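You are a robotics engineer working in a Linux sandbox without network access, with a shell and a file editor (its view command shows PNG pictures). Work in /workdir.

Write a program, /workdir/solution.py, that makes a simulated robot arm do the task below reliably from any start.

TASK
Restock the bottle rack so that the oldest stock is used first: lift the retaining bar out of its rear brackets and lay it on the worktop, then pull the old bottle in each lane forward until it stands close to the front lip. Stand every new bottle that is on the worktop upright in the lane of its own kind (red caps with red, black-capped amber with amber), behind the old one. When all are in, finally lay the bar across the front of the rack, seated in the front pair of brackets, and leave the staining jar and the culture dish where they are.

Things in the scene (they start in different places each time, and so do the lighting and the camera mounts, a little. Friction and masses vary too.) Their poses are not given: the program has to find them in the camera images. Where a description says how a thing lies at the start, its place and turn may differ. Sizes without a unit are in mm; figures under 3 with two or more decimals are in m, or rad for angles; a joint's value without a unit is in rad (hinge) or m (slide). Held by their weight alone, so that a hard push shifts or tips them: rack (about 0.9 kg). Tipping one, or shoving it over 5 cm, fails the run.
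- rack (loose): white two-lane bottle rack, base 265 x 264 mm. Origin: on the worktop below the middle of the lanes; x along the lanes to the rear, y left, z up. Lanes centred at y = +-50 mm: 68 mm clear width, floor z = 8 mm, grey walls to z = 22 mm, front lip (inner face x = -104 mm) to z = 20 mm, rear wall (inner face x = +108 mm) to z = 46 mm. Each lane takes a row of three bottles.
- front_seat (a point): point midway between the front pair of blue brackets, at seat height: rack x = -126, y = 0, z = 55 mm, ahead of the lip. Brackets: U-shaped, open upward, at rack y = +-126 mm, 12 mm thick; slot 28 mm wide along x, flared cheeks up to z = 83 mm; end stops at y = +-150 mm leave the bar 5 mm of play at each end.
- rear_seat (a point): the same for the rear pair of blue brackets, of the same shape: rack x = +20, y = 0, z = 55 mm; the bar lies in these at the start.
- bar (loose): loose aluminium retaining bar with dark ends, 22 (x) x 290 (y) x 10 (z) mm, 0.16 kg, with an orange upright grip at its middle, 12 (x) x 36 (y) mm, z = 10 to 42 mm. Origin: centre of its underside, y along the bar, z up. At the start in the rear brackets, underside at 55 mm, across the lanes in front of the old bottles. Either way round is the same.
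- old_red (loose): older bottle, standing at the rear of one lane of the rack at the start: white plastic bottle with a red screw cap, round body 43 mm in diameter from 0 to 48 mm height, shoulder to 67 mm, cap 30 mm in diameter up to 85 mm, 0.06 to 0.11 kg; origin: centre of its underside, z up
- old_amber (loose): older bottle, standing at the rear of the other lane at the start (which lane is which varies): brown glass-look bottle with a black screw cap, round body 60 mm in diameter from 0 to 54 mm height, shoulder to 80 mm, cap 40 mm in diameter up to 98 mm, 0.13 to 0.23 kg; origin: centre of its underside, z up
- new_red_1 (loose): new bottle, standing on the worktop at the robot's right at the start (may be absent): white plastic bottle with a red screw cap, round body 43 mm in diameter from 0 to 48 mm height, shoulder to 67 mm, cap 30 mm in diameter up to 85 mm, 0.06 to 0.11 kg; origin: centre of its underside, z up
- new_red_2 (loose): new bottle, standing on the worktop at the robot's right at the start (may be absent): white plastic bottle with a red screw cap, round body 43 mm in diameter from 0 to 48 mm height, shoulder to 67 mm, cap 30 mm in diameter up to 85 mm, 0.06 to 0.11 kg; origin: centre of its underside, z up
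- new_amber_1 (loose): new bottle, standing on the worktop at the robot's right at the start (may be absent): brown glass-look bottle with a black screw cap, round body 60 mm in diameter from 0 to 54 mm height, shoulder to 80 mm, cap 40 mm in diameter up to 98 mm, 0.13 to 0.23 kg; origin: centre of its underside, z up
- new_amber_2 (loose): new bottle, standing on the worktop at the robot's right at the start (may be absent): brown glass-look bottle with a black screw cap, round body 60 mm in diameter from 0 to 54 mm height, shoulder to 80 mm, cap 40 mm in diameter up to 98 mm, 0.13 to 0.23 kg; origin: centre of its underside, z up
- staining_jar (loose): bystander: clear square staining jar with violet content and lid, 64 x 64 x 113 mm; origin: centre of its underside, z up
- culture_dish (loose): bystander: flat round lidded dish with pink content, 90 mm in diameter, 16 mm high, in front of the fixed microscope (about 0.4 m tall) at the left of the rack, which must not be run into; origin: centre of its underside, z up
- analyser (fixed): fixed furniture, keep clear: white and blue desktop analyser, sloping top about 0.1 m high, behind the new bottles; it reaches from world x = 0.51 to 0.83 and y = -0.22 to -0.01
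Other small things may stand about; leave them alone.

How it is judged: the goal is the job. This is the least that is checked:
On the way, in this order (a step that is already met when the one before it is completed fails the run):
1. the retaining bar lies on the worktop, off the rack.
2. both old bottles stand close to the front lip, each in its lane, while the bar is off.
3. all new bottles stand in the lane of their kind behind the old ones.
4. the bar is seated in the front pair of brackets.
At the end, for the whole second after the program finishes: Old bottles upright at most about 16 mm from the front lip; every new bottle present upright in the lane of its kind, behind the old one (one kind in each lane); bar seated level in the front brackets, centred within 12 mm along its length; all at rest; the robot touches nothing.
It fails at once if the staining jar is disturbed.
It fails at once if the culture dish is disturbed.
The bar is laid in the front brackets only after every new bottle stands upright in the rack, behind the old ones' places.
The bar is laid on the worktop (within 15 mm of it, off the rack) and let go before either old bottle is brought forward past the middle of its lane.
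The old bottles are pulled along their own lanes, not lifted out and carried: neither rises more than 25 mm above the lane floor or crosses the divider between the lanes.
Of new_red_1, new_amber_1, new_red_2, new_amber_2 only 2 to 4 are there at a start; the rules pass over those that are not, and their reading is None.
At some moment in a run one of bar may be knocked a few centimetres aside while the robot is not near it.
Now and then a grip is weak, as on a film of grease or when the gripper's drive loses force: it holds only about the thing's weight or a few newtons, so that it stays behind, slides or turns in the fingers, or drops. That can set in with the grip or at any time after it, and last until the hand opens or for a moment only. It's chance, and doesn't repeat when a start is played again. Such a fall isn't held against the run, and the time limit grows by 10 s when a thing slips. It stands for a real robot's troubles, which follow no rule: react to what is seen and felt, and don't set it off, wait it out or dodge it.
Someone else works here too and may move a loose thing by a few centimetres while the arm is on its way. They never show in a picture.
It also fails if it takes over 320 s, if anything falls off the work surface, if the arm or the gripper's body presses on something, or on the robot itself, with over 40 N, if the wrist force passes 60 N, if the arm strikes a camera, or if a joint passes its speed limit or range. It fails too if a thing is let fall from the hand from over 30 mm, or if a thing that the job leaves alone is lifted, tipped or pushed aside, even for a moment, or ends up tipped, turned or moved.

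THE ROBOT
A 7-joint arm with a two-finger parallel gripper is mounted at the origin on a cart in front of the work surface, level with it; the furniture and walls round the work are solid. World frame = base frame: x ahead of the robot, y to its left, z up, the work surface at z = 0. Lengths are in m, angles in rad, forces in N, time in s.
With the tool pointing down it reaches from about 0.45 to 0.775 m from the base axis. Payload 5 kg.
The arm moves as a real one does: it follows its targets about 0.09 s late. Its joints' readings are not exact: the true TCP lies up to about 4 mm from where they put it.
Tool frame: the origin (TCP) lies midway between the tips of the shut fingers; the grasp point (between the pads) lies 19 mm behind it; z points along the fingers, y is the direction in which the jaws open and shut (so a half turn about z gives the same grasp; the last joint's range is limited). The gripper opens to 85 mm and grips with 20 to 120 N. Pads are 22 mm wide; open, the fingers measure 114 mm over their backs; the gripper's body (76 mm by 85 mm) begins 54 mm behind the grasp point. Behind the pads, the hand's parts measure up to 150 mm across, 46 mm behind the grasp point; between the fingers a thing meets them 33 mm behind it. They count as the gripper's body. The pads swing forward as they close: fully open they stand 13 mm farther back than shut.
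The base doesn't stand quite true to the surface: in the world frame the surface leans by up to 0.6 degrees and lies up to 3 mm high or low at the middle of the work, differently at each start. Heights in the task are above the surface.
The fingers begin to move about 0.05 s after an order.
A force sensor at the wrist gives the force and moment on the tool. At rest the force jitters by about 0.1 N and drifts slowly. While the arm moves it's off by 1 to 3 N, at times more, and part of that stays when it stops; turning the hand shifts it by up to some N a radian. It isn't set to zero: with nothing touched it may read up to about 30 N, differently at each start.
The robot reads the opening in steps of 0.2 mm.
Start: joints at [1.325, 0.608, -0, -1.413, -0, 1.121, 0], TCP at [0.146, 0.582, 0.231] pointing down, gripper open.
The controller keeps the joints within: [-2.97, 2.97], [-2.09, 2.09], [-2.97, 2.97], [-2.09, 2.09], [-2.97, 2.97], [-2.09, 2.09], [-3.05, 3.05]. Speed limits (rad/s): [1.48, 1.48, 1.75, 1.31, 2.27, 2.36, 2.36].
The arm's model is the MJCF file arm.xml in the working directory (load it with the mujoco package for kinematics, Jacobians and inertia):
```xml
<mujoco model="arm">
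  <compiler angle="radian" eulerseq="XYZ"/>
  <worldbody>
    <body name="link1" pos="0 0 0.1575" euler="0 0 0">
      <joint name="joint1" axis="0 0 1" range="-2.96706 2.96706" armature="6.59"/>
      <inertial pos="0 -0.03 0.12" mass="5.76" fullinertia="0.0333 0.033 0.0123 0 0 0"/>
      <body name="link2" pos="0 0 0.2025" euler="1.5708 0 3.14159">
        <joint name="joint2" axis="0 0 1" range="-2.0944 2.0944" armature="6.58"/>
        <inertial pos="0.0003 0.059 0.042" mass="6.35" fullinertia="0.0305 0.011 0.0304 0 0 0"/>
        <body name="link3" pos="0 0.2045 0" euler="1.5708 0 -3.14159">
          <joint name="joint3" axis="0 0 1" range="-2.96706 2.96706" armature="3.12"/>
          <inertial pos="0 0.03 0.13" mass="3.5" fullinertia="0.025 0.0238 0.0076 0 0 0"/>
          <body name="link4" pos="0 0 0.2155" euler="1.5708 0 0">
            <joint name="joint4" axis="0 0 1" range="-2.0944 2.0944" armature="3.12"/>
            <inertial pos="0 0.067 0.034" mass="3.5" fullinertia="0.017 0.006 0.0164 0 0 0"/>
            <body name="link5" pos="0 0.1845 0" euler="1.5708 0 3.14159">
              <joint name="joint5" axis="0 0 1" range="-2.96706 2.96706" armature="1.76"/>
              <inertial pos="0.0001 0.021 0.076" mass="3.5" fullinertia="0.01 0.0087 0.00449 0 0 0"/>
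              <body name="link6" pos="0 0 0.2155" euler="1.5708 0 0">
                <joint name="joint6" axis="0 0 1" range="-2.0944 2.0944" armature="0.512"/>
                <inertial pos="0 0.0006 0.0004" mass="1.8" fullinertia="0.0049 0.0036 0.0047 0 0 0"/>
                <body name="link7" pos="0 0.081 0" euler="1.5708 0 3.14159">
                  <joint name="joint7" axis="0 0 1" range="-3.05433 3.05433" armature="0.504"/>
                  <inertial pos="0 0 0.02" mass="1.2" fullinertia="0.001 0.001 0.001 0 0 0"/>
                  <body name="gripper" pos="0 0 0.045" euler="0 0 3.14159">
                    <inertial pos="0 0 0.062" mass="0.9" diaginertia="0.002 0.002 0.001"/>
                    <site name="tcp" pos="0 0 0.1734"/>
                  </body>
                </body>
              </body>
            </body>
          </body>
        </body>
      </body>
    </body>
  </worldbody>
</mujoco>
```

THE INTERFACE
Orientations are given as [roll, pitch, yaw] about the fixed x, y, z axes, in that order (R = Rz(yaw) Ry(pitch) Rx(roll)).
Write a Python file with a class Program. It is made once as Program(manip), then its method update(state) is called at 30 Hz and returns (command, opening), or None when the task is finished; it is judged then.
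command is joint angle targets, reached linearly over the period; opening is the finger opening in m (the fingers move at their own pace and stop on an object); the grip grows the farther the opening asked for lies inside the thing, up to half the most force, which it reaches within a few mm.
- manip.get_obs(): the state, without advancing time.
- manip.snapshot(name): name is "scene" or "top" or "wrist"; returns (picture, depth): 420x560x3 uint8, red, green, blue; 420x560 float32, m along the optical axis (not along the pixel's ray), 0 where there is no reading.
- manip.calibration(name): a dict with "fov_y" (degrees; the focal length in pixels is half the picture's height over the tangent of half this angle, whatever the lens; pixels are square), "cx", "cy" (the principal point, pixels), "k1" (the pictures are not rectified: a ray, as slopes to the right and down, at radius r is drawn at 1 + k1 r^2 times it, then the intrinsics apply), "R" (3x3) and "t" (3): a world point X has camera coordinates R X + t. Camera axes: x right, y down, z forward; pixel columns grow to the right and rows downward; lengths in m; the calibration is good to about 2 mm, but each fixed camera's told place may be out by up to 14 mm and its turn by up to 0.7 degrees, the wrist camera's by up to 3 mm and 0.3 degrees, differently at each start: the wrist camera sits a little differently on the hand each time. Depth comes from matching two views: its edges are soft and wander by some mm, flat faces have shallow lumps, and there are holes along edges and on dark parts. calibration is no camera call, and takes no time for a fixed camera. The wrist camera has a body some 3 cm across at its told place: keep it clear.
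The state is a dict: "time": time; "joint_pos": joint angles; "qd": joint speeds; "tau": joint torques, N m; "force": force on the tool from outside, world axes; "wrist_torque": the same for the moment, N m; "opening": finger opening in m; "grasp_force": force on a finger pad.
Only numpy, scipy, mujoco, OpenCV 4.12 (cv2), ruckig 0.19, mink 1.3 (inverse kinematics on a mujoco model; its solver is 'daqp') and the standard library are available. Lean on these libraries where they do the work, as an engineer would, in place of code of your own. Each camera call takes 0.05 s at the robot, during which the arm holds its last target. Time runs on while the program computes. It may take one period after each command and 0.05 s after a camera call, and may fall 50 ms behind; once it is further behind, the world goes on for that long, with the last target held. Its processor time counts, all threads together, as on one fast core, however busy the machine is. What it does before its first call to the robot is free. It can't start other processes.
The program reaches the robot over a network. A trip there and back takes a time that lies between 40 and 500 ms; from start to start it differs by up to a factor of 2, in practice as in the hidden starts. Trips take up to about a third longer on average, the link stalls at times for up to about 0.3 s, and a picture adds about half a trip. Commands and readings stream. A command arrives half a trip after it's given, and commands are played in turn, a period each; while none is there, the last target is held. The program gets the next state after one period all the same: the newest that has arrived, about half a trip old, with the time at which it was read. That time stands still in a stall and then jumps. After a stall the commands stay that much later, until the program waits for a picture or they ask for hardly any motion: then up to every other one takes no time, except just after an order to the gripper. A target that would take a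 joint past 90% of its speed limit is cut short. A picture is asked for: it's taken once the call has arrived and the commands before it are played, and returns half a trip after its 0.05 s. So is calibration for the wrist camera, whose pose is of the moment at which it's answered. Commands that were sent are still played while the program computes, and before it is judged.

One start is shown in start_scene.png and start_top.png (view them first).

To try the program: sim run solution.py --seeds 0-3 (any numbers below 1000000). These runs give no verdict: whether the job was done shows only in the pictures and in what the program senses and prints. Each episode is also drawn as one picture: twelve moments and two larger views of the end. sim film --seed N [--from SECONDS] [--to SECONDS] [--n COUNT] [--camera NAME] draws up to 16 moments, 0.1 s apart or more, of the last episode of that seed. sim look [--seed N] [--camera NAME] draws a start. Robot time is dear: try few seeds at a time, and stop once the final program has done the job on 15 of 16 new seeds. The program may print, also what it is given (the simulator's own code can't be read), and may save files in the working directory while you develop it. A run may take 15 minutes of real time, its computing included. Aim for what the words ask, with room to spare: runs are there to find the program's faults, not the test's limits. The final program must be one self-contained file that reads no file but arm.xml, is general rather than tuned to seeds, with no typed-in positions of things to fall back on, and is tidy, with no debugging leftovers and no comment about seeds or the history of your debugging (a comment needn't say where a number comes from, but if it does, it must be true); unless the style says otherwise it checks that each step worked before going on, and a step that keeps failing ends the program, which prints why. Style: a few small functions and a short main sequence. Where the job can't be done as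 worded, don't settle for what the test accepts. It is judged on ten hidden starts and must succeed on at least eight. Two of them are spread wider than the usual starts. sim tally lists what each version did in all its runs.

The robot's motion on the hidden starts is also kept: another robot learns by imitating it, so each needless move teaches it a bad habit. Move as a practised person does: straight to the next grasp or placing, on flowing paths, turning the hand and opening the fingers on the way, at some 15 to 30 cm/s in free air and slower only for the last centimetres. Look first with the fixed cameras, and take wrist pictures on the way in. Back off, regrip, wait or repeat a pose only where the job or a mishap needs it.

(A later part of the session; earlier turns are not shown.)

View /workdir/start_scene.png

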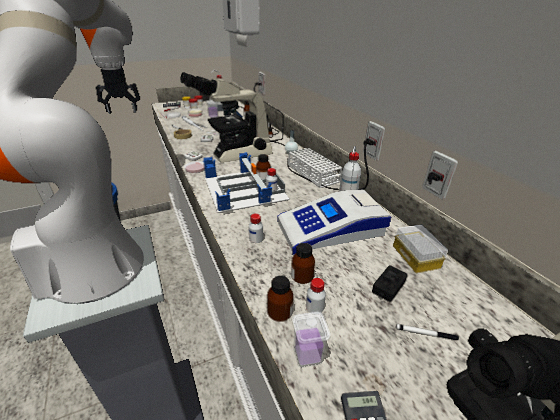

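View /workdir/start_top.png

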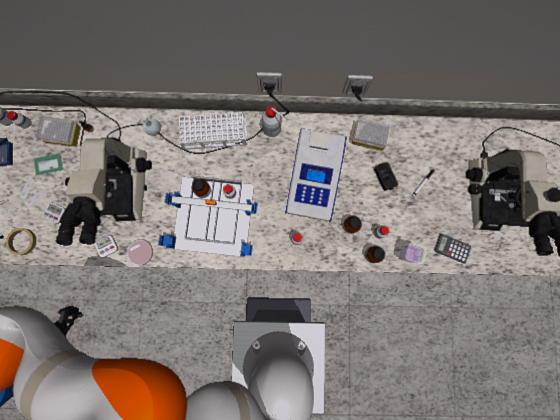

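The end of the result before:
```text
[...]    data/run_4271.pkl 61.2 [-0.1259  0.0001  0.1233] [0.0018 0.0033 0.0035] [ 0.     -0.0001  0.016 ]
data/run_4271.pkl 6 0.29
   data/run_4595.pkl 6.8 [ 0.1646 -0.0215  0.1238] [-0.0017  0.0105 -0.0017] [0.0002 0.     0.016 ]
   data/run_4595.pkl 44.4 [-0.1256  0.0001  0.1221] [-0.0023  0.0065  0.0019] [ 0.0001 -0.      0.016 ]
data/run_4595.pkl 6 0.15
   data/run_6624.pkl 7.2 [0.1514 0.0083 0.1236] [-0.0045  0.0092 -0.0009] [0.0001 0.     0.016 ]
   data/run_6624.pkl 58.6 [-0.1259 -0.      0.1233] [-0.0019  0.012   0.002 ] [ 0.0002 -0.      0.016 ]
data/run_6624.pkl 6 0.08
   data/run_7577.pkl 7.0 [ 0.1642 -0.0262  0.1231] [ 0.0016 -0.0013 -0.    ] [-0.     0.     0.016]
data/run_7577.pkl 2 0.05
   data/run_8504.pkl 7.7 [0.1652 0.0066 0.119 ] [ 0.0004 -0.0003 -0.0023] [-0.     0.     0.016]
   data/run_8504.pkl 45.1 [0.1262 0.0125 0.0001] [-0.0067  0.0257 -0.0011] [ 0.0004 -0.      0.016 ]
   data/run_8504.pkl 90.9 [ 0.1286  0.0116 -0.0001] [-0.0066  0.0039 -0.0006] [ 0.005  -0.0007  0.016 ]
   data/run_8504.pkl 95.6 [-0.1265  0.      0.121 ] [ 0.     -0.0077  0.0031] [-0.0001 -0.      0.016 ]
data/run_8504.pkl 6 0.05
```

```bash
cd /workdir; cat solution.py | sed -n '1,420p'
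```

```bash
cd /workdir; cat solution.py | sed -n '421,$p'; wc solution.py; awk 'length>120' solution.py | wc -l
```

```text
"""Restock the bottle rack, oldest stock first.

The top camera gives the layout; a wrist picture above each grasp and placing gives the exact
place. The hand points down, with its jaws across the lanes and its camera to the rear.
Steps are generators that yield one set of joint targets per control period.
Lengths are in m; a "height" is measured from the worktop as the picture at hand shows it.
"""
from collections import namedtuple
from contextlib import suppress
from itertools import product

import cv2
import mink
import mujoco
import numpy as np
import ruckig
from scipy import ndimage, optimize
from scipy.spatial.transform import Rotation

Kind = namedtuple("Kind", "name radius body_height cap_radius height")
Bottle = namedtuple("Bottle", "kind top axis", defaults=[None])     # centre of cap; base-to-cap if fallen
Bar = namedtuple("Bar", "origin angles")        # angles: yaw, pitch, roll
Leg = namedtuple("Leg", "pose speed blend")     # the next leg sets in `blend` before this one ends

RED = Kind("red", 0.0215, 0.048, 0.015, 0.085)
AMBER = Kind("amber", 0.030, 0.054, 0.020, 0.098)
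KINDS, CAP_HEIGHT = (RED, AMBER), 0.018
LANE_Y, LANE_FLOOR, LIP_X = 0.050, 0.008, -0.104
FRONT_SEAT, REAR_SEAT = np.array([-0.126, 0, 0.055]), np.array([0.020, 0, 0.055])
BAR_HALF, BAR_TOP, GRIP_TOP, GRIP_WIDTH = np.array([0.011, 0.145]), 0.010, 0.042, 0.036
# Parts of things as boxes: centre x, y, z and half sizes.
BAR_PARTS = np.array([[0, 0, 0.005, 0.011, 0.145, 0.005], [0, 0, 0.021, 0.006, 0.018, 0.021]])
WALLS = np.array([[0, y, 0, 0.106, 0.0015, 0.022] for y in (-0.0855, -0.0145, 0.0145, 0.0855)]
                 + [[-0.106, 0, 0, 0.002, 0.087, 0.020], [0.1105, 0, 0, 0.0025, 0.090, 0.046]])
BRACKET = [[0, 0.126, 0, 0.022, 0.006, 0.055], [-0.018, 0.126, 0, 0.004, 0.006, 0.073],
           [0.018, 0.126, 0, 0.004, 0.006, 0.073], [0, 0.1515, 0.062, 0.017, 0.0015, 0.011]]
BRACKET_PARTS = np.array([[seat[0] + x, side * y, *rest] for seat in (FRONT_SEAT, REAR_SEAT)
                          for side in (-1, 1) for x, y, *rest in BRACKET])
BRACKETS = np.array([[seat[0], y, 0.065, 0.020, 0.020, 0.025]
                     for seat in (FRONT_SEAT, REAR_SEAT) for y in (-0.141, 0.141)])
RACK_BASE = np.array([[-0.014, 0, 0, 0.133, 0.132, 0.010]])
CELL = 0.004                                    # pixel size of plans of the rack

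PERIOD = 1 / 30
JOINT_SPEED = 0.75 * np.array([1.48, 1.48, 1.75, 1.31, 2.27, 2.36, 2.36])
FAST, PULL, SLOW = 0.30, 0.09, 0.04             # m/s
NEAR_REACH, FAR_REACH = 0.45, 0.775
HOVER = 0.160                                   # height of the empty hand on its way
CARRY = 0.122                                   # height of a carried thing's underside
CAP_DEPTH, GRIP_DEPTH = 0.015, 0.026            # how far the finger tips reach down a thing
PLAY, SQUEEZE = 0.026, 0.006                    # opening beyond and inside a thing's width
FULL_OPENING, SET_DOWN_GAP = 0.085, 0.0015
LEAN = np.pi / 4                                # of the hand, either way, to stand a bottle up
BUMP_FORCE, FIRM_GRIP = 15.0, 30.0               # N
TRIES = 5
UP = np.array([0.0, 0.0, 1.0])


class Mishap(Exception):
    """A step did not work and may be tried again."""


class Regrip(Mishap):
    """The grip failed with the thing still standing under the hand."""


class GiveUp(Exception):
    """The job cannot be finished."""


# ---------------------------------------------------------------- geometry

def turn(yaw, pitch=0.0, roll=0.0):
    return Rotation.from_euler("ZYX", [yaw, pitch, roll]).as_matrix()


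def hand_rotation(*angles):
    return turn(*angles) * [1, -1, -1]


def hand_pose(position, yaw, pitch=0.0, roll=0.0):
    """The TCP's place and the hand's turn away from pointing straight down; pitch is about the jaw axis."""
    return np.array([*position, yaw, pitch, roll])


def above(point, yaw, level=HOVER):
    return hand_pose([*point[:2], level], yaw)


def raised(pose, by):
    return pose + [0, 0, by, 0, 0, 0]


def to_world(frame, points):
    """Points given in a planar frame (x, y, yaw), in world axes; heights stay as they are."""
    return np.asarray(points) @ turn(frame[2]).T + [frame[0], frame[1], 0]


def to_local(frame, points):
    return (np.asarray(points) - [frame[0], frame[1], 0]) @ turn(frame[2])


def box_distance(points, boxes):
    """Distance from each point to the nearest of the boxes, negative inside."""
    beyond = np.abs(points[..., None, :] - boxes[:, :3]) - boxes[:, 3:]
    return (np.linalg.norm(np.maximum(beyond, 0), axis=-1) + np.minimum(beyond.max(-1), 0)).min(-1)


def settle(misfit, guess):
    """The parameters near the guess with the least misfit, heedless of stray points."""
    return optimize.least_squares(misfit, guess, loss="cauchy", f_scale=0.001, x_scale="jac", ftol=1e-3).x


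def gap(a, b):
    """Horizontal distance."""
    return np.linalg.norm(np.asarray(a)[..., :2] - np.asarray(b)[..., :2], axis=-1)


def in_reach(point):
    return np.linalg.norm(point[:2]) < FAR_REACH + 0.03


def thin(points, count):
    return points[::max(1, len(points) // count)]


def fit_plane(points):
    """Coefficients (a, b, c) of z = a x + b y + c."""
    return np.linalg.lstsq(np.c_[points[:, :2], np.ones(len(points))], points[:, 2], rcond=None)[0]


def outline(points):
    """Centre, short side and long side of the points' footprint."""
    xy = points[:, :2].astype(np.float32)
    centre, sides, _ = cv2.minAreaRect(xy)
    return np.array(centre), min(sides), max(sides)


# ---------------------------------------------------------------- seeing

def pixel_rays(calibration, shape):
    focal = shape[0] / 2 / np.tan(np.radians(calibration["fov_y"]) / 2)
    matrix = np.array([[focal, 0, calibration["cx"]], [0, focal, calibration["cy"]], [0, 0, 1]])
    pixels = np.indices(shape, np.float32)[::-1].reshape(2, -1).T.reshape(-1, 1, 2)
    slopes = cv2.undistortPoints(pixels, matrix, np.array([calibration["k1"], 0, 0, 0]))
    return np.dstack([slopes.reshape(*shape, 2), np.ones(shape, np.float32)])


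class View:
    """A picture as points (x, y, height above the worktop) with their colours."""

    def __init__(self, picture, world, seen, rack, noise):
        self.noise, self.seen = noise, seen
        self.hue, self.saturation, self.value = cv2.split(cv2.cvtColor(picture, cv2.COLOR_RGB2HSV))
        low = thin(world[seen & (np.abs(world[..., 2]) < 0.04)], 3000)
        if rack is not None:
            low = low[box_distance(to_local(rack, low) * [1, 1, 0], RACK_BASE) > 0.01]
        self.plane = np.array([0, 0, np.median(low[:, 2])])
        for band in (0.010, 0.005, 0.003, 0.003):
            self.plane = fit_plane(low[np.abs(low[:, 2] - self.surface(low)) < band])
        self.height = (world[..., 2] - self.surface(world)).astype(np.float32)
        self.points = np.dstack([world[..., :2], self.height])
        self.light = np.median(self.value[seen & (np.abs(self.height) < 0.003)])

    def surface(self, points):
        return points[..., 0] * self.plane[0] + points[..., 1] * self.plane[1] + self.plane[2]

    def world(self, points):
        """The world positions of points given by x, y and height."""
        return points + UP * self.surface(points)[..., None]

    def world_pose(self, pose):
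        return raised(pose, self.surface(pose))

    def coloured(self, hue, spread, saturation):
        return self.seen & ((self.hue.astype(int) - hue + spread) % 180 <= 2 * spread) & (
            self.saturation > saturation)

    def dark(self, share):
        return self.seen & (self.value < share * self.light)

    def between(self, low, high):
        return self.seen & (self.height > low) & (self.height < high)

    def solid(self):
        """Pixels that do not lie on the smeared edge between a thing and its background."""
        step = cv2.morphologyEx(cv2.medianBlur(self.height, 3), cv2.MORPH_GRADIENT, np.ones((3, 3)))
        return self.seen & (step < 0.008 * self.noise / 0.003)

    def things(self, height):
        """Points on everything that is higher than this."""
        return self.points[self.solid() & (self.height > height)]

    def blobs(self, mask, least):
        """The points of each connected patch of the mask."""
        closed = cv2.morphologyEx(mask.astype(np.uint8), cv2.MORPH_CLOSE, np.ones((3, 3)))
        labels, _ = ndimage.label(closed)
        for label, box in enumerate(ndimage.find_objects(labels), 1):
            inside = (labels[box] == label) & mask[box]
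            if inside.sum() >= least:
                yield self.points[box][inside]

    def top_face(self, blob):
        """The blob's highest points, and their height."""
        face = blob[np.abs(blob[:, 2] - np.percentile(blob[:, 2], 80)) < self.noise]
        return face, np.median(face[:, 2])


def bracket_points(view):
    return view.points[view.coloured(108, 7, 100) & view.between(0.045, 0.095)]


def wall_points(view):
    height = cv2.medianBlur(np.where(view.seen, view.height, 0), 3)
    ridge = cv2.morphologyEx(height, cv2.MORPH_TOPHAT, np.ones((13, 13))) > 0.007
    crest = height > cv2.dilate(height, np.ones((5, 5))) - 0.003
    level = view.between(0.016, 0.026) | view.between(0.040, 0.050)
    return view.points[ridge & crest & level & (view.saturation < 70)]


def template(boxes):
    """A blurred plan of some parts of the rack, CELL to the pixel, with the rack's origin in the middle."""
    grid = np.dstack([*np.mgrid[-45:46, -45:46] * CELL, np.zeros((91, 91))])
    return np.exp(-(box_distance(grid, boxes * [1, 1, 0, 1, 1, 1]).clip(0) / 0.005) ** 2).astype(np.float32)


BRACKET_PLAN, WALL_PLAN = template(BRACKETS), template(WALLS)


def search_rack(parts, guess, reach, swing):
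    """The frame near the guess at which the (points, plan) pairs overlap most."""
    steps = int(reach / CELL)
    size = len(BRACKET_PLAN) + 2 * steps
    best = (-1, None)
    for yaw in guess[2] + np.arange(-swing, swing + 0.01, 0.035):
        frame, score = (*guess[:2], yaw), 0
        for points, plan in parts:
            cells = np.rint(to_local(frame, points)[:, :2] / CELL).astype(int) + size // 2
            filled = np.zeros((size, size), np.float32)
            filled[tuple(cells[np.all((cells >= 0) & (cells < size), axis=1)].T)] = 1
            score = score + cv2.matchTemplate(filled, plan, cv2.TM_CCORR)
        shift = (np.array(np.unravel_index(score.argmax(), score.shape)) - steps) * CELL
        if score.max() > best[0]:
            best = (score.max(), np.array([*to_world(frame, [*shift, 0])[:2], yaw]))
    return best[1]


def locate_rack(view):
    """The rack's rough frame, from its four brackets in a picture of the whole worktop."""
    points = bracket_points(view)
    rack = search_rack([(points, BRACKET_PLAN)], [0.6, 0, 0], 0.45, 0.525)
    local = to_local(rack, points)
    if sum((box_distance(local, box[None]) < 0.003).sum() > 15 for box in BRACKETS) < 3:
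        raise GiveUp("the rack is not to be seen")
    return rack


def refine_rack(view, guess):
    """The rack's exact frame, from the faces of its walls and brackets in a wrist picture."""
    parts = [(thin(bracket_points(view), 2000), BRACKET_PLAN), (thin(wall_points(view), 1000), WALL_PLAN)]
    rack = search_rack(parts, guess, 0.06, 0.175)
    level = view.between(0.011, 0.052) | view.between(0.058, 0.070) & view.coloured(108, 7, 100)
    points = view.points[level & view.solid()]
    points = thin(points[box_distance(to_local(rack, points) * [1, 1, 0], RACK_BASE) < 0.03], 1500)
    boxes = np.vstack([WALLS, BRACKET_PARTS])
    points = points[box_distance(to_local(rack, points), boxes) < 0.006]
    if len(points) < 200:
        raise Mishap("the rack is not where it was")
    return settle(lambda frame: box_distance(to_local(frame, points), boxes), rack)


def cap_colour(view, kind):
    return view.coloured(0, 5, 110) & ~view.dark(0.3) if kind is RED else view.dark(0.6)


def find_bottles(view):
    """All upright bottles, known by the colour, size and height of their caps."""
    bottles = []
    for kind in KINDS:
        low, high = kind.height - 1.5 * view.noise, kind.height + LANE_FLOOR + 1.5 * view.noise
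        for blob in view.blobs(cap_colour(view, kind) & view.between(low, high), 15):
            face, height = view.top_face(blob)
            centre, short, long = outline(face)
            misfit = max(abs(short - 2 * kind.cap_radius), abs(long - 2 * kind.cap_radius))
            if misfit < 0.004 + 0.8 * view.noise and in_reach(centre):
                bottles.append(Bottle(kind, np.array([*centre, height])))
    return bottles


def nearest(bottles, kind, point, within):
    near = [b for b in bottles if b.kind is kind and gap(b.top, point) < within]
    if not near:
        raise Mishap(f"the {kind.name} bottle is not to be seen")
    return min(near, key=lambda b: gap(b.top, point))


def fit_bar(points, guess):
    """The bar whose faces best fit the points; its place along its length stays as guessed."""
    def bar(p):
        return Bar(guess.origin + turn(*guess.angles) @ [p[0], 0, p[1]], guess.angles + p[2:])

    def misfit(p):
        return box_distance((points - bar(p).origin) @ turn(*bar(p).angles), BAR_PARTS)

    points = thin(points[misfit(np.zeros(5)) < 0.005], 1000)
    return bar(settle(misfit, np.zeros(5)))


def orange(view, brightness):
    return view.coloured(15, 8, 140) & ~view.dark(brightness) & view.between(0.02, 0.22)


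def find_bar(view, rack):
    """The bar, known by its orange grip and the long flat strip below that."""
    for blob in view.blobs(orange(view, 0.42) & view.solid(), 100):
        face = blob[blob[:, 2] > np.percentile(blob[:, 2], 95) - 0.008]
        centre, short, long = outline(face)
        if abs(long - GRIP_WIDTH) > 0.008 or short > 0.018:
            continue
        top = np.array([*centre, np.percentile(face[np.argsort(gap(face, centre))[:30], 2], 70)])
        dx, dy = cv2.fitLine(face[:, :2].astype(np.float32), cv2.DIST_L2, 0, 1e-4, 1e-4).ravel()[:2]
        yaw = (np.arctan2(dy, dx) - rack[2]) % np.pi + rack[2] - np.pi / 2
        near = view.things(max(top[2] - 0.065, 0.005))
        near = near[gap(near, top) < BAR_HALF[1] - 0.01]
        across, along, up = to_local((*centre, yaw), near - UP * top[2]).T
        near = near[(np.abs(across) < 0.014 + 0.15 * np.abs(along)) & (np.abs(up + 0.02) < 0.025 + 0.2 * np.abs(along))
                    & (box_distance(to_local(rack, near), RACK_BASE) > 0.001)]
        angles = np.radians(list(product(range(-8, 9), [0], range(-12, 13)))) + [yaw, 0, 0]
        turns = Rotation.from_euler("ZYX", angles).as_matrix()
        local = (thin(near, 1000) - top) @ turns
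        on_strip = (np.abs(local[..., 0]) < BAR_HALF[0]) & (np.abs(local[..., 2] + GRIP_TOP - BAR_TOP) < 0.002)
        best = on_strip.sum(1).argmax()
        if np.count_nonzero(np.histogram(local[best, on_strip[best], 1], 26, (-0.13, 0.13))[0]) >= 13:
            return fit_bar(near, Bar(top - turns[best, :, 2] * GRIP_TOP, angles[best]))
    raise Mishap("the bar is not to be seen")


def bottle_distance(points, kind, top, axis):
    """Roughly the distance from each point to a bottle's surface, negative inside."""
    depth = (top - points) @ axis
    radial = np.linalg.norm(points - top + depth[:, None] * axis, axis=1)
    profile = np.interp(depth, [CAP_HEIGHT, kind.height - kind.body_height], [kind.cap_radius, kind.radius])
    return np.max([radial - profile, -depth, depth - kind.height], axis=0)


def find_fallen(view, kind):
    """The best match for a bottle of this kind on its side, or None."""
    def lying(p):
        axis = turn(p[3], p[4])[:, 0]
        return Bottle(kind, p[:3] + axis * CAP_HEIGHT / 2, axis)

    def upper_side(p, points):
        return points[(points - p[:3]) @ turn(p[3], p[4])[:, 2] > 0]

    def matches(p, points):
        """How many of the points within the bottle's footprint lie on it, and what share that is."""
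        over = points[bottle_distance(points * [1, 1, 0], *lying([*p[:2], 0, p[3], 0])) < -0.004]
        count = np.sum(np.abs(bottle_distance(upper_side(p, over), *lying(p))) < 0.002 + view.noise / 4)
        return count, count / (len(over) + 5)

    best, solid = (0.6, None), view.points[view.solid()]
    caps = cap_colour(view, kind) & view.between(0.025, 0.085) & ((view.saturation < 80) | (kind is RED))
    warm = view.points[view.coloured(6, 12, 80) & view.between(0.02, 0.1)]      # red cap or brown body
    for blob in view.blobs(caps, 15):
        face, height = view.top_face(blob)
        cap = np.array([*face[:, :2].mean(0), height - kind.cap_radius])
        if outline(blob)[2] > 3 * kind.cap_radius or not in_reach(cap) or np.sum(gap(warm, cap) < 0.035) < 10:
            continue
        points = thin(solid[gap(solid, cap) < kind.height], 1500)
        guesses = [[*cap, yaw, pitch] for yaw in np.radians(np.arange(0, 360, 12)) for pitch in (-0.25, 0, 0.25)]
        guess = max(map(np.array, guesses), key=lambda p: matches(p, points))
        skin = upper_side(guess, points[bottle_distance(points, *lying(guess)) < 0.01])
        if len(skin) > 30:
            fit = settle(lambda p: bottle_distance(skin, *lying(p)), guess)
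            best = max(best, (matches(fit, points)[1], lying(fit)), key=lambda match: match[0])
    return best[1]


def held_bottle(view, kind, position, rotation):
    """The held bottle's underside in the tool frame, and the hand pitch that stands it upright."""
    cap = (view.world(view.points[cap_colour(view, kind) & view.between(CARRY, 0.3)]) - position) @ rotation
    cap = cap[(np.abs(cap[:, 0]) < 0.035) & (np.abs(cap[:, 1]) < kind.cap_radius - 0.003) & (cap[:, 2] < 0.01)]
    face = cap[np.abs(cap[:, 0]) < kind.cap_radius / 2]
    for band in (0.003, 0.0015, 0.0015):
        if len(face) < 50:
            raise Mishap("the bottle is not to be seen in the hand")
        plane = fit_plane(face[np.abs(face[:, 0] - np.median(face[:, 0])) < 0.7 * kind.cap_radius])
        face = cap[np.abs(cap[:, :2] @ plane[:2] + plane[2] - cap[:, 2]) < band]
    x = np.percentile(face[:, 0], [1, 99]).mean()
    lean = np.arctan(plane[0]) if abs(plane[0]) > 0.05 else 0.0
    top = np.array([x, 0, plane[0] * x + plane[2]])
    return top + kind.height * np.array([-np.sin(lean), 0, np.cos(lean)]), -lean


# ---------------------------------------------------------------- planning

def hand_room(obstacles, pose, width):
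    """Distance from the hand, opened for a thing of this width, to all but two stray obstacle points."""
    half = (width + PLAY) / 2
    hand = np.array([[0, 0, -0.024, 0.011, half + 0.014, 0.021],        # fingers
                     [0, 0, -0.070, 0.020, half + 0.034, 0.027],        # their links
                     [0, 0, -0.120, 0.038, 0.043, 0.047],               # body
                     [0.075, 0.013, -0.143, 0.020, 0.020, 0.020],       # camera
                     [0, 0, -0.270, 0.070, 0.070, 0.100]])              # wrist
    distances = box_distance((obstacles - pose[:3]) @ hand_rotation(*pose[3:]), hand)
    return np.sort(np.r_[distances, 1, 1, 1])[2]


def can_reach(pose):
    """Whether the elbow can bridge the distance from the shoulder to the wrist."""
    return 0.42 < np.linalg.norm(pose[:3] - 0.30 * hand_rotation(*pose[3:])[:, 2] - 0.36 * UP) < 0.80


def grasp_yaw(obstacles, bottle, preferred):
    """The yaw nearest the preferred one at which the fingers clear the bottle's neighbours."""
    kind, tip = bottle.kind, bottle.top - UP * CAP_DEPTH
    distance = gap(obstacles, tip)
    near = thin(obstacles[(distance > kind.radius + 0.006) & (distance < 0.1) & (obstacles[:, 2] < 0.14)], 600)
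    swings = np.radians(np.arange(-90, 91, 10))
    room = np.array([hand_room(near, hand_pose(tip, preferred + swing), 2 * kind.cap_radius) for swing in swings])
```

```text
    return preferred + swings[np.argmax(np.minimum(room, 0.018) - 0.002 * np.abs(swings))]


def bar_grasp(obstacles, bar):
    """The hand's pose on the bar's grip, a little to one side if the bar lies against something."""
    axes = turn(*bar.angles)
    beside = np.abs((obstacles - bar.origin) @ axes[:, 0]) > BAR_HALF[0]
    near = obstacles[beside & (gap(obstacles, bar.origin) < 0.1) & (obstacles[:, 2] < 0.13)]
    poses = [hand_pose(bar.origin + axes @ [x, 0, GRIP_TOP - GRIP_DEPTH], *bar.angles) for x in (0, -0.005, 0.005)]
    return max(poses, key=lambda pose: min(hand_room(thin(near, 2000), pose, GRIP_WIDTH), 0.004))


def fallen_grasp(obstacles, fallen):
    """A free pose and width for gripping a fallen bottle, if possible with the hand leaning over its cap."""
    kind, top, axis = fallen
    bearing = np.arctan2(top[1], top[0])
    heading = (np.arctan2(axis[1], axis[0]) - bearing + np.pi) % (2 * np.pi) - np.pi + bearing
    holds = (kind.height - kind.body_height / 2, 2 * kind.radius), (0.003, 2 * kind.cap_radius)
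    for lean, (below_top, width), depth in product((LEAN, 0, 0.3, -0.3), holds, (0.012, 0.007)):
        pose = hand_pose(top - below_top * axis + depth * hand_rotation(heading, lean)[:, 2], heading, lean)
        if can_reach(pose) and pose[2] > 0.007 + 0.011 * abs(lean) and hand_room(obstacles, pose, width) > 0:
            return pose, width
    raise GiveUp(f"the fallen {kind.name} bottle lies where the fingers cannot get at it")


class Floorplan:
    """Heights over the worktop on a grid, from (view, shift) pairs; later views overrule earlier ones."""
    SIZE = 500

    def __init__(self, *views):
        heights = np.full((self.SIZE, self.SIZE), np.nan)
        for view, shift in views:
            height = cv2.medianBlur(view.height, 3) + 0.01 * view.dark(0.25)    # cables are thin but dark
            use = view.solid()
            cells = self.cells(view.points[use] + shift)
            heights[cells] = np.where(heights[cells] > HOVER, heights[cells], -1)      # overhangs stay
            np.maximum.at(heights, cells, height[use])
        unseen, closest = ndimage.distance_transform_edt(np.isnan(heights), return_indices=True)
        self.heights = np.where(unseen * CELL < 0.025, heights[tuple(closest)], -1)     # -1: no worktop known

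    def cells(self, points):
        return tuple(np.moveaxis(np.clip(points[..., :2] / CELL + self.SIZE / 2, 0, self.SIZE - 1).astype(int), -1, 0))

    def room(self, height):
        """For each cell, the distance to the nearest thing that is higher than this."""
        return ndimage.distance_transform_edt(self.heights < height) * CELL

    def bare(self):
        """For each cell, how far the bare worktop reaches round it, a margin along its edge aside."""
        return np.minimum(self.room(0.006), ndimage.distance_transform_edt(self.heights > -0.03) * CELL - 0.055)

    def spots(self, allowed):
        """The centres of the allowed cells that are within reach."""
        spots = (np.argwhere(allowed) + 0.5 - self.SIZE / 2) * CELL
        reach = np.linalg.norm(spots, axis=1)
        return spots[(reach > NEAR_REACH) & (reach < FAR_REACH)]


def parking_place(plan, rack):
    """A frame for the bar on bare worktop, near the rack, with room round the bar and the hand."""
    bare = plan.bare()
    spots = thin(plan.spots((bare > 0.018) & (plan.room(0.12) > 0.10)), 2000)
    best = (np.inf, None)
    for swing in np.radians([0, -5, 5, -10, 10, -20, 20, -45, 45, -70, 70, -90, 90]):
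        line = spots[:, None] + np.linspace(-BAR_HALF[1], BAR_HALF[1], 25)[:, None] * turn(rack[2] + swing)[:2, 1]
        free = bare[plan.cells(line)].min(1) - BAR_HALF[0]
        cost = gap(spots, rack) + 0.15 * abs(swing) + 10 * np.maximum(0.035 - free, 0)
        cost[free < 0.010] = np.inf
        if cost.min(initial=np.inf) < best[0]:
            best = (cost.min(), np.array([*spots[cost.argmin()], rack[2] + swing]))
    if best[1] is None:
        raise GiveUp("there is no room for the bar on the worktop")
    return best[1]


def open_place(plan, obstacles, fallen):
    """The nearest bare spot, and a yaw, at which the hand can lean both ways."""
    spots = thin(plan.spots(plan.bare() > 0.03), 150)
    for spot, side in product(sorted(spots, key=lambda spot: gap(spot, fallen.top)), (-1, 1)):
        for swing in (1.57, 1.2, 1.9):
            poses = [hand_pose([*spot, 0.015], np.arctan2(spot[1], spot[0]) + side * swing, lean) for lean in (LEAN, -LEAN)]
            if all(can_reach(pose) and hand_room(obstacles, pose, 2 * fallen.kind.radius) > 0.015 for pose in poses):
                return spot, poses[0][3]
    raise GiveUp("there is no room to stand the fallen bottle up")


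# ---------------------------------------------------------------- the robot

def progress(length, speed):
    """A smooth rest-to-rest ruckig profile over the length."""
    request, profile = ruckig.InputParameter(1), ruckig.Trajectory(1)
    request.current_position, request.target_position = [0.0], [length]
    request.max_velocity, request.max_acceleration, request.max_jerk = [speed], [0.9], [6.0]
    ruckig.Ruckig(1).calculate(request, profile)
    return profile


class Robot:
    """Arm, gripper and cameras."""

    def __init__(self, manip):
        self.manip = manip
        model = mujoco.MjModel.from_xml_path("arm.xml")
        model.jnt_range[3, 1] = -0.3            # never stretch the elbow straight
        self.config, self.reading = mink.Configuration(model), mink.Configuration(model)
        # At the ends of the reach the hand gives way by pitching, which keeps the jaws level.
        self.reach = mink.FrameTask("tcp", "site", 1.0, [0.3, 0.01, 0.3])
        self.elbow_up = mink.PostureTask(model, [0, 0, 0.01, 0, 0, 0, 0])
        self.elbow_up.set_target(np.zeros(7))
        self.limits = [mink.ConfigurationLimit(model, min_distance_from_limits=0.02)]
        self.state = manip.get_obs()
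        self.config.update(self.state["joint_pos"])
        position, rotation = self.tool()
        self.pose = hand_pose(position, np.arctan2(rotation[1, 0], rotation[0, 0]))
        self.opening, self.width, self.loaded = FULL_OPENING, 0.0, False
        self.top_camera = manip.calibration("top")
        self.mount_wrist_camera()

    def tool(self):
        """Position and rotation of the TCP according to the joint readings."""
        self.reading.update(self.state["joint_pos"])
        tcp = self.reading.get_transform_frame_to_world("tcp", "site")
        return tcp.translation(), tcp.rotation().as_matrix()

    def mount_wrist_camera(self):
        """Find the camera's pose on the hand, corrected by where it sees the open pads."""
        camera = self.manip.calibration("wrist")
        _, depth = self.manip.snapshot("wrist")
        position, rotation = self.tool()
        self.wrist_rays = (pixel_rays(camera, depth.shape) @ camera["R"] @ rotation).astype(np.float32)
        self.wrist_place = (-camera["t"] @ camera["R"] - position) @ rotation
        hand = (self.wrist_rays * depth[..., None])[(depth > 0) & (depth < 0.2)]
        for _ in range(2):
            x, y, z = (hand + self.wrist_place).T
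            outward, on_pad = np.abs(y) - self.state["opening"] / 2, np.abs(z + 0.033) < 0.010
            faces = on_pad & (np.abs(x) < 0.006) & (np.abs(outward) < 0.006)
            sides = on_pad & (np.abs(x - 0.011) < 0.006) & (np.abs(outward - 0.004) < 0.002)
            groups = x[sides], y[faces & (y > 0)], y[faces & (y < 0)]
            if min(map(len, groups)) > 20:
                side, left, right = map(np.median, groups)
                self.wrist_place -= [side - 0.011, (left + right) / 2, 0]

    def look_from_top(self, rack):
        picture, depth = self.manip.snapshot("top")
        nearby = cv2.erode(np.where(depth > 0, depth, 99), np.ones((5, 5)))
        depth = np.where(depth > 0, depth, np.where(nearby < 99, nearby, 0))
        camera = self.top_camera
        world = (pixel_rays(camera, depth.shape) * depth[..., None] - camera["t"]) @ camera["R"]
        return View(picture, world, depth > 0, rack, noise=0.012)

    def look_from_wrist(self, rack):
        """A wrist view without the hand, but with what is between the pads."""
        picture, depth = self.manip.snapshot("wrist")
        self.state = self.manip.get_obs()
        local = self.wrist_rays * depth[..., None] + self.wrist_place.astype(np.float32)
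        x, y, z = np.moveaxis(local, -1, 0)
        between_pads = (np.abs(y) < self.state["opening"] / 2 - 0.001) & (z > -0.036)
        hand = (z < 0.002) & (np.abs(x) < 0.03) & (np.abs(y) < 0.08) & ~between_pads
        position, rotation = self.tool()
        world = local @ rotation.T.astype(np.float32) + position.astype(np.float32)
        return View(picture, world, (depth > 0) & ~ndimage.binary_dilation(hand, iterations=2), rack, noise=0.003)

    def solve(self, pose):
        rotation = mink.SO3.from_matrix(hand_rotation(*pose[3:]))
        self.reach.set_target(mink.SE3.from_rotation_and_translation(rotation, pose[:3]))
        for _ in range(2):
            step = mink.solve_ik(self.config, [self.reach, self.elbow_up], 1.0, "daqp", 1e-7, limits=self.limits)
            self.config.integrate_inplace(step, 1.0)
        self.pose = pose
        return self.config.q

    def move(self, *legs, watch=lambda: None):
        """Follow straight legs that flow into one another, slowing down where a joint would race."""
        start, plan, begin = self.pose, [], 0.0
        for origin, leg in zip([start] + [leg.pose for leg in legs], legs):
            change = leg.pose - origin
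            length = max(np.linalg.norm(change[:3]), 0.2 * np.linalg.norm(change[3:]), 1e-5)
            profile = progress(length, leg.speed)
            plan.append((begin, profile, change / length))
            times = np.arange(0, profile.duration, 0.01)
            begin += next((t for t in times if profile.at_time(t)[0][0] >= length - leg.blend), profile.duration)
        end = max(begin + profile.duration for begin, profile, _ in plan)
        time, pace = 0.0, 1.0
        while time < end:
            time += pace * PERIOD
            before = self.config.q
            joints = self.solve(start + sum(
                direction * profile.at_time(np.clip(time - begin, 0, profile.duration))[0][0]
                for begin, profile, direction in plan))
            strain = np.max(np.abs(joints - before) / (JOINT_SPEED * PERIOD))
            pace = min(1.0, pace + 0.05, pace / max(strain, 1e-6))
            yield joints
            watch()
            self.check_load()

    def check_load(self):
        if self.loaded and self.state["opening"] < self.width - 0.75 * SQUEEZE:
            self.loaded = False
            raise Mishap("the load slipped out of the fingers")

    def firm(self):
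        return self.state["grasp_force"] > FIRM_GRIP

    def open_for(self, width):
        self.opening = min(width + PLAY, FULL_OPENING)

    def wait_for(self, done):
        deadline = self.state["time"] + 1.2
        while not done() and self.state["time"] < deadline:
            yield self.config.q

    def grip(self, width):
        """Close on a thing, the last millimetres gently, and check that it is held."""
        self.width = width
        for beyond in [0.003] * 5 + [0.0015, 0.0, -0.0015, -0.003, -SQUEEZE]:
            self.opening = width + beyond
            yield self.config.q
        yield from self.wait_for(self.firm)
        if not self.firm() or abs(self.state["opening"] - width) > 0.004:
            raise Regrip("the fingers did not close firmly on the thing")
        self.loaded = True

    def release(self):
        """Open the fingers; done as soon as they are off the thing."""
        self.loaded = False
        self.open_for(self.width)
        yield from self.wait_for(lambda: self.state["opening"] > self.width + 0.002)

    def rise(self):
        yield from self.move(Leg(raised(self.pose, max(HOVER - self.pose[2], 0)), FAST, 0))

    def travel(self, goal):
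        """Rise to the goal's level, if lower, and go there in one movement."""
        yield from self.move(Leg(raised(self.pose, max(goal[2] - self.pose[2], 0)), FAST, 0.03), Leg(goal, FAST, 0))

    def lift_to(self, goal):
        """Carry the thing just gripped to the goal; put it back if the grip gives as it lifts off."""
        start = self.pose

        def watch():
            if not self.firm() and gap(self.pose, start) < 0.003:
                raise Regrip("the grip went weak")
        try:
            yield from self.move(Leg(raised(start, 0.014), SLOW, 0.002),
                                 Leg(raised(start, goal[2] - start[2]), FAST, 0.02), Leg(goal, FAST, 0), watch=watch)
        except Regrip:
            with suppress(Mishap):
                yield from self.move(Leg(raised(start, min(self.pose[2] - start[2], 0.018)), FAST, 0))
            yield from self.release()
            raise

    def descend(self, goal, slow=0.010):
        """Line up over the goal and sink to it, the last stretch slowly; stop at a bump or a slide."""
        calm, slid = self.state["force"], False

        def watch():
            nonlocal slid
            if np.linalg.norm(self.state["force"] - calm) > BUMP_FORCE:
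                raise Mishap("the hand bumped into something")
            if slid and self.firm():
                raise Mishap("the load may have slid in the fingers")
            slid = self.loaded and not self.firm()
        yield from self.move(Leg(raised(goal, self.pose[2] - goal[2]), FAST, 0.012),
                             Leg(raised(goal, slow), FAST, 0.004), Leg(goal, SLOW, 0), watch=watch)

    def draw(self, goal):
        """Ease the gripped thing just off its floor, so as not to drag that along, and draw it to the goal."""
        def watch():
            if not self.firm():
                raise Regrip("the grip went weak")
        yield from self.move(Leg(raised(self.pose, 0.003), SLOW, 0.002), Leg(raised(goal, 0.002), PULL, 0.006),
                             Leg(goal, SLOW, 0), watch=watch)


# ---------------------------------------------------------------- the job

class Program:
    def __init__(self, manip):
        self.robot = Robot(manip)
        self.script = self.main()

    def update(self, state):
        self.robot.state = state
        try:
            joints = next(self.script, None)
        except GiveUp as reason:
            print(f"Stopped: {reason}.")
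            return None
        return None if joints is None else (joints, self.robot.opening)

    def main(self):
        self.survey()
        self.robot.open_for(GRIP_WIDTH)
        yield from self.robot.move(Leg(self.standby, FAST, 0.07), Leg(above(self.bar.origin, self.rack[2]), FAST, 0))
        yield from self.attempt(self.park_bar)
        for kind in sorted(self.lanes, key=self.lanes.get, reverse=True):
            yield from self.attempt(self.pull_old, kind)
        while self.waiting:
            yield from self.attempt(self.stock_next)
        yield from self.attempt(self.seat_bar)
        yield from self.robot.rise()
        print("The rack is restocked.")

    def attempt(self, step, *arguments):
        """Run a step; after a mishap free the hand, unless it still has its load, and try again."""
        robot = self.robot
        for _ in range(TRIES):
            try:
                return (yield from step(*arguments))
            except Mishap as mishap:
                print(f"{robot.state['time']:.1f} s, {step.__name__}: {mishap}.")
                if not robot.loaded:
                    if robot.opening < robot.width:
                        yield from robot.release()
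                    yield from robot.rise()
                    if not isinstance(mishap, Regrip):
                        yield from self.survey_again()
        raise GiveUp(f"{step.__name__} failed {TRIES} times")

    # Keeping track of things

    def survey(self):
        """Find the rack and the new bottles in the top camera."""
        self.top, self.top_shift = self.robot.look_from_top(None), np.zeros(3)
        self.rack = locate_rack(self.top)
        self.bar = Bar(to_world(self.rack, REAR_SEAT), np.array([self.rack[2], 0, 0]))
        self.waiting = self.loose_bottles()
        self.wanted = {kind: 1 + sum(b.kind is kind for b in self.waiting) for kind in KINDS}
        self.stocked, self.lanes, self.old, self.parking = dict.fromkeys(KINDS, 0), {}, {}, None
        # Halfway to the rack and close to the base, the arm clears the microscope and hides nothing.
        self.standby = (self.robot.pose + above(self.bar.origin, self.rack[2])) / 2
        self.standby[:2] *= NEAR_REACH / np.linalg.norm(self.standby[:2])

    def loose_bottles(self):
        """The bottles that the top view shows on the worktop at the rack's right, the nearest first."""
        bottles = [Bottle(b.kind, b.top + self.top_shift) for b in find_bottles(self.top)]
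        return sorted((b for b in bottles if to_local(self.rack, b.top)[1] < -0.13), key=lambda b: gap(b.top, self.rack))

    def inspect_rack(self, view):
        """From the first wrist view: the top camera's error, which lane is which, and room for the bar."""
        rack = refine_rack(view, self.rack)
        shift = np.array([*(rack - self.rack)[:2], 0])
        self.rack, self.top_shift = rack, self.top_shift + shift
        self.waiting = self.loose_bottles()
        for kind in KINDS:
            self.old[kind] = nearest(find_bottles(view), kind, to_world(rack, [0.08, 0, 0]), 0.1).top
            self.lanes[kind] = LANE_Y * np.sign(to_local(rack, self.old[kind])[1])
        self.parking = parking_place(Floorplan((self.top, self.top_shift), (view, 0)), rack)

    def survey_again(self):
        """Stand back and find out from the top camera where the bar and the bottles have got to."""
        yield from self.robot.travel(self.standby)
        self.top = self.robot.look_from_top(self.rack)
        grips = [blob for blob in self.top.blobs(orange(self.top, 0.7), 8) if in_reach(blob[0])]
        if grips:
            self.bar = Bar(max(grips, key=len).mean(0) + self.top_shift, self.bar.angles)
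        upright = [Bottle(b.kind, b.top + self.top_shift) for b in find_bottles(self.top)]
        if not all(self.stocked.values()):
            for kind in self.lanes:
                lane = to_world(self.rack, [0, self.lanes[kind], 0])
                self.old[kind] = min((b.top for b in upright if b.kind is kind), key=lambda top: gap(top, lane),
                                     default=self.old[kind])
            return
        strays = []
        for kind in KINDS:
            standing, self.stocked[kind] = [b for b in upright if b.kind is kind], 0
            while any(placed := [gap(b.top, self.slot(kind)) < 0.012 for b in standing]):
                standing.pop(placed.index(True))
                self.stocked[kind] += 1
            if not self.stocked[kind]:
                raise GiveUp(f"the old {kind.name} bottle no longer stands at the front")
            strays += standing
            if self.stocked[kind] + len(standing) < self.wanted[kind]:
                bottle = find_fallen(self.top, kind)
                if bottle is None:
                    raise GiveUp(f"one {kind.name} bottle is lost")
                strays.append(bottle._replace(top=bottle.top + self.top_shift))
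        # A fallen bottle comes last, when there is most room for it, unless it lies in the rack.
        self.waiting = sorted(strays, key=lambda b: gap(b.top, self.rack) + (
            b.axis is not None and gap(b.top, self.rack) > 0.15))

    def slot(self, kind):
        """Where the underside of the lane's next bottle belongs."""
        x = LIP_X + 0.005 + kind.radius + self.stocked[kind] * (2 * kind.radius + 0.008)
        return to_world(self.rack, [x, self.lanes[kind], LANE_FLOOR])

    def look(self):
        return self.robot.look_from_wrist(self.rack)

    def hover(self, point, yaw, width):
        """Go above the point, opening the fingers for a thing of this width on the way, and look."""
        self.robot.open_for(width)
        yield from self.robot.travel(above(point, yaw))
        return self.look()

    # The bar

    def park_bar(self):
        yield from self.move_bar(lambda: (to_world(self.parking, [0, 0, 0]), self.parking[2]), on_rack=False)

    def seat_bar(self):
        if self.waiting:
            raise GiveUp("a bottle has been knocked out of its place")
        yield from self.move_bar(lambda: (to_world(self.rack, FRONT_SEAT), self.rack[2]), on_rack=True)

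    def move_bar(self, place, on_rack):
        """Take the bar to place(), an origin and a yaw, lay it down and check that it lies there."""
        robot, tip = self.robot, GRIP_TOP - GRIP_DEPTH
        carry = robot.travel if robot.loaded else robot.lift_to
        if not robot.loaded:
            view = yield from self.hover(self.bar.origin, self.bar.angles[0], GRIP_WIDTH)
            if self.parking is None:
                self.inspect_rack(view)
            self.bar = find_bar(view, self.rack)
            yield from robot.descend(view.world_pose(bar_grasp(view.things(self.bar.origin[2] + 0.014), self.bar)))
            yield from robot.grip(GRIP_WIDTH)
        origin, yaw = place()
        yield from carry(above(origin, yaw, CARRY + tip))
        view = self.look()
        robot.check_load()
        if on_rack:
            self.rack = refine_rack(view, self.rack)
        held, (origin, yaw) = find_bar(view, self.rack), place()
        position, rotation = robot.tool()
        righting = turn(yaw) @ turn(*held.angles).T
        goal = view.world(origin) + UP * SET_DOWN_GAP + righting @ (position - view.world(held.origin))
        angles = Rotation.from_matrix(righting @ rotation * [1, -1, -1]).as_euler("ZYX")
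        yield from robot.descend(hand_pose(goal, *angles), slow=0.022 if on_rack else 0.010)
        yield from robot.release()
        self.bar = find_bar(self.look(), self.rack)
        error = self.bar.origin - origin
        if abs(error[2]) > 0.003 or np.linalg.norm(error) > 0.009 or abs(self.bar.angles[2]) > 0.02:
            raise Regrip("the bar does not lie where it should")

    # The bottles

    def grip_cap(self, view, top, kind, yaw):
        yield from self.robot.descend(hand_pose(view.world(top) - UP * CAP_DEPTH, yaw))
        yield from self.robot.grip(2 * kind.cap_radius)

    def let_go(self, kind):
        """Release the bottle and check that it stands in its slot."""
        yield from self.robot.release()
        slot = self.slot(kind)
        error = nearest(find_bottles(self.look()), kind, slot, 0.03).top - slot - UP * kind.height
        if np.linalg.norm(error) > 0.007 or abs(error[2]) > 0.003:
            raise Regrip(f"the {kind.name} bottle does not stand in its place")
        self.stocked[kind] += 1

    def pull_old(self, kind):
        robot = self.robot
        view = yield from self.hover(self.old[kind], self.rack[2], 2 * kind.cap_radius)
        self.rack = refine_rack(view, self.rack)
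        top = nearest(find_bottles(view), kind, self.old[kind], 0.09).top
        try:
            yield from self.grip_cap(view, top, kind, self.rack[2])
            goal = view.world(self.slot(kind)) + UP * (kind.height - CAP_DEPTH + SET_DOWN_GAP)
            yield from robot.draw(hand_pose(goal, self.rack[2]))
            yield from self.let_go(kind)
        finally:
            robot.loaded, self.old[kind] = False, robot.pose[:3]

    def stock_next(self):
        """Take the next new bottle to its lane; after the last one, check that none is left."""
        if not self.waiting:
            return
        robot, kind = self.robot, self.waiting[0].kind
        if self.stocked[kind] == 3:
            raise GiveUp(f"the {kind.name} lane is full")
        carry = robot.travel if robot.loaded else robot.lift_to
        if not robot.loaded:
            yield from self.fetch()
        yield from carry(above(self.slot(kind), self.rack[2], CARRY + kind.height - CAP_DEPTH))
        view = self.look()
        robot.check_load()
        self.rack = refine_rack(view, self.rack)
        base, pitch = held_bottle(view, kind, *robot.tool())
        goal = view.world(self.slot(kind)) + UP * SET_DOWN_GAP - hand_rotation(self.rack[2], pitch) @ base
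        yield from robot.descend(hand_pose(goal, self.rack[2], pitch), slow=0.016)
        self.waiting[0] = Bottle(kind, self.slot(kind) + UP * kind.height)
        yield from self.let_go(kind)
        self.waiting.pop(0)
        if all(b.axis is not None for b in self.waiting):
            self.top = robot.look_from_top(self.rack)
            self.waiting = self.waiting or self.loose_bottles()

    def fetch(self):
        """Grip the first waiting bottle by its cap, with the fingers clear of its neighbours."""
        for _ in range(TRIES):
            if self.waiting[0].axis is not None:
                self.waiting[0] = yield from self.stand_up(self.waiting[0])
        kind, top, _ = self.waiting[0]
        yaw = grasp_yaw(self.top.things(0.06) + self.top_shift, self.waiting[0], self.rack[2])
        view = yield from self.hover(top, yaw, 2 * kind.cap_radius)
        self.waiting[0] = bottle = nearest(find_bottles(view), kind, top, 0.06)
        yield from self.grip_cap(view, bottle.top, kind, grasp_yaw(view.things(0.06), bottle, yaw))

    def stand_up(self, fallen):
        """Take a fallen bottle to an open place. If the hand can lean over it for the grip, it leans the other
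        way there and stands the bottle up; if not, it lays the bottle down there for a second go."""
        robot, kind = self.robot, fallen.kind
        view = yield from self.hover(fallen.top - kind.height / 2 * fallen.axis, self.rack[2], 2 * kind.radius)
        fallen = find_fallen(view, kind)
        if fallen is None:
            raise Mishap(f"the fallen {kind.name} bottle is not to be seen")
        near, far = (thin(points[bottle_distance(points, *fallen) > margin], 2000) for points, margin in
                     ((view.things(0.012), 0.005), (self.top.things(0.02) + self.top_shift, 0.015)))
        grasp, width = fallen_grasp(np.vstack([near, far[far[:, 2] > 0.065]]), fallen)
        spot, yaw = open_place(Floorplan((self.top, self.top_shift), (view, 0)), far, fallen)
        upright = grasp[4] == LEAN
        axis, middle = (UP, kind.height / 2) if upright else (turn(yaw)[:, 0], kind.radius)
        pitch = grasp[4] + np.arcsin(fallen.axis[2]) - np.pi / 2 * upright
        held = (fallen.top - kind.height / 2 * fallen.axis - grasp[:3]) @ hand_rotation(*grasp[3:])
        centre = np.array([*spot, middle + 0.004])
        goal = hand_pose(view.world(centre) - hand_rotation(yaw, pitch) @ held, yaw, pitch)
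        robot.open_for(width)
        yield from robot.descend(view.world_pose(grasp))
        yield from robot.grip(width)
        try:
            yield from robot.lift_to(above(goal, yaw))
            yield from robot.descend(goal)
            yield from robot.release()
        finally:
            robot.loaded = False
        yield from robot.travel(above(spot, yaw))
        return Bottle(kind, centre + kind.height / 2 * axis, None if upright else axis)
  946  5396 47018 solution.py
2
```

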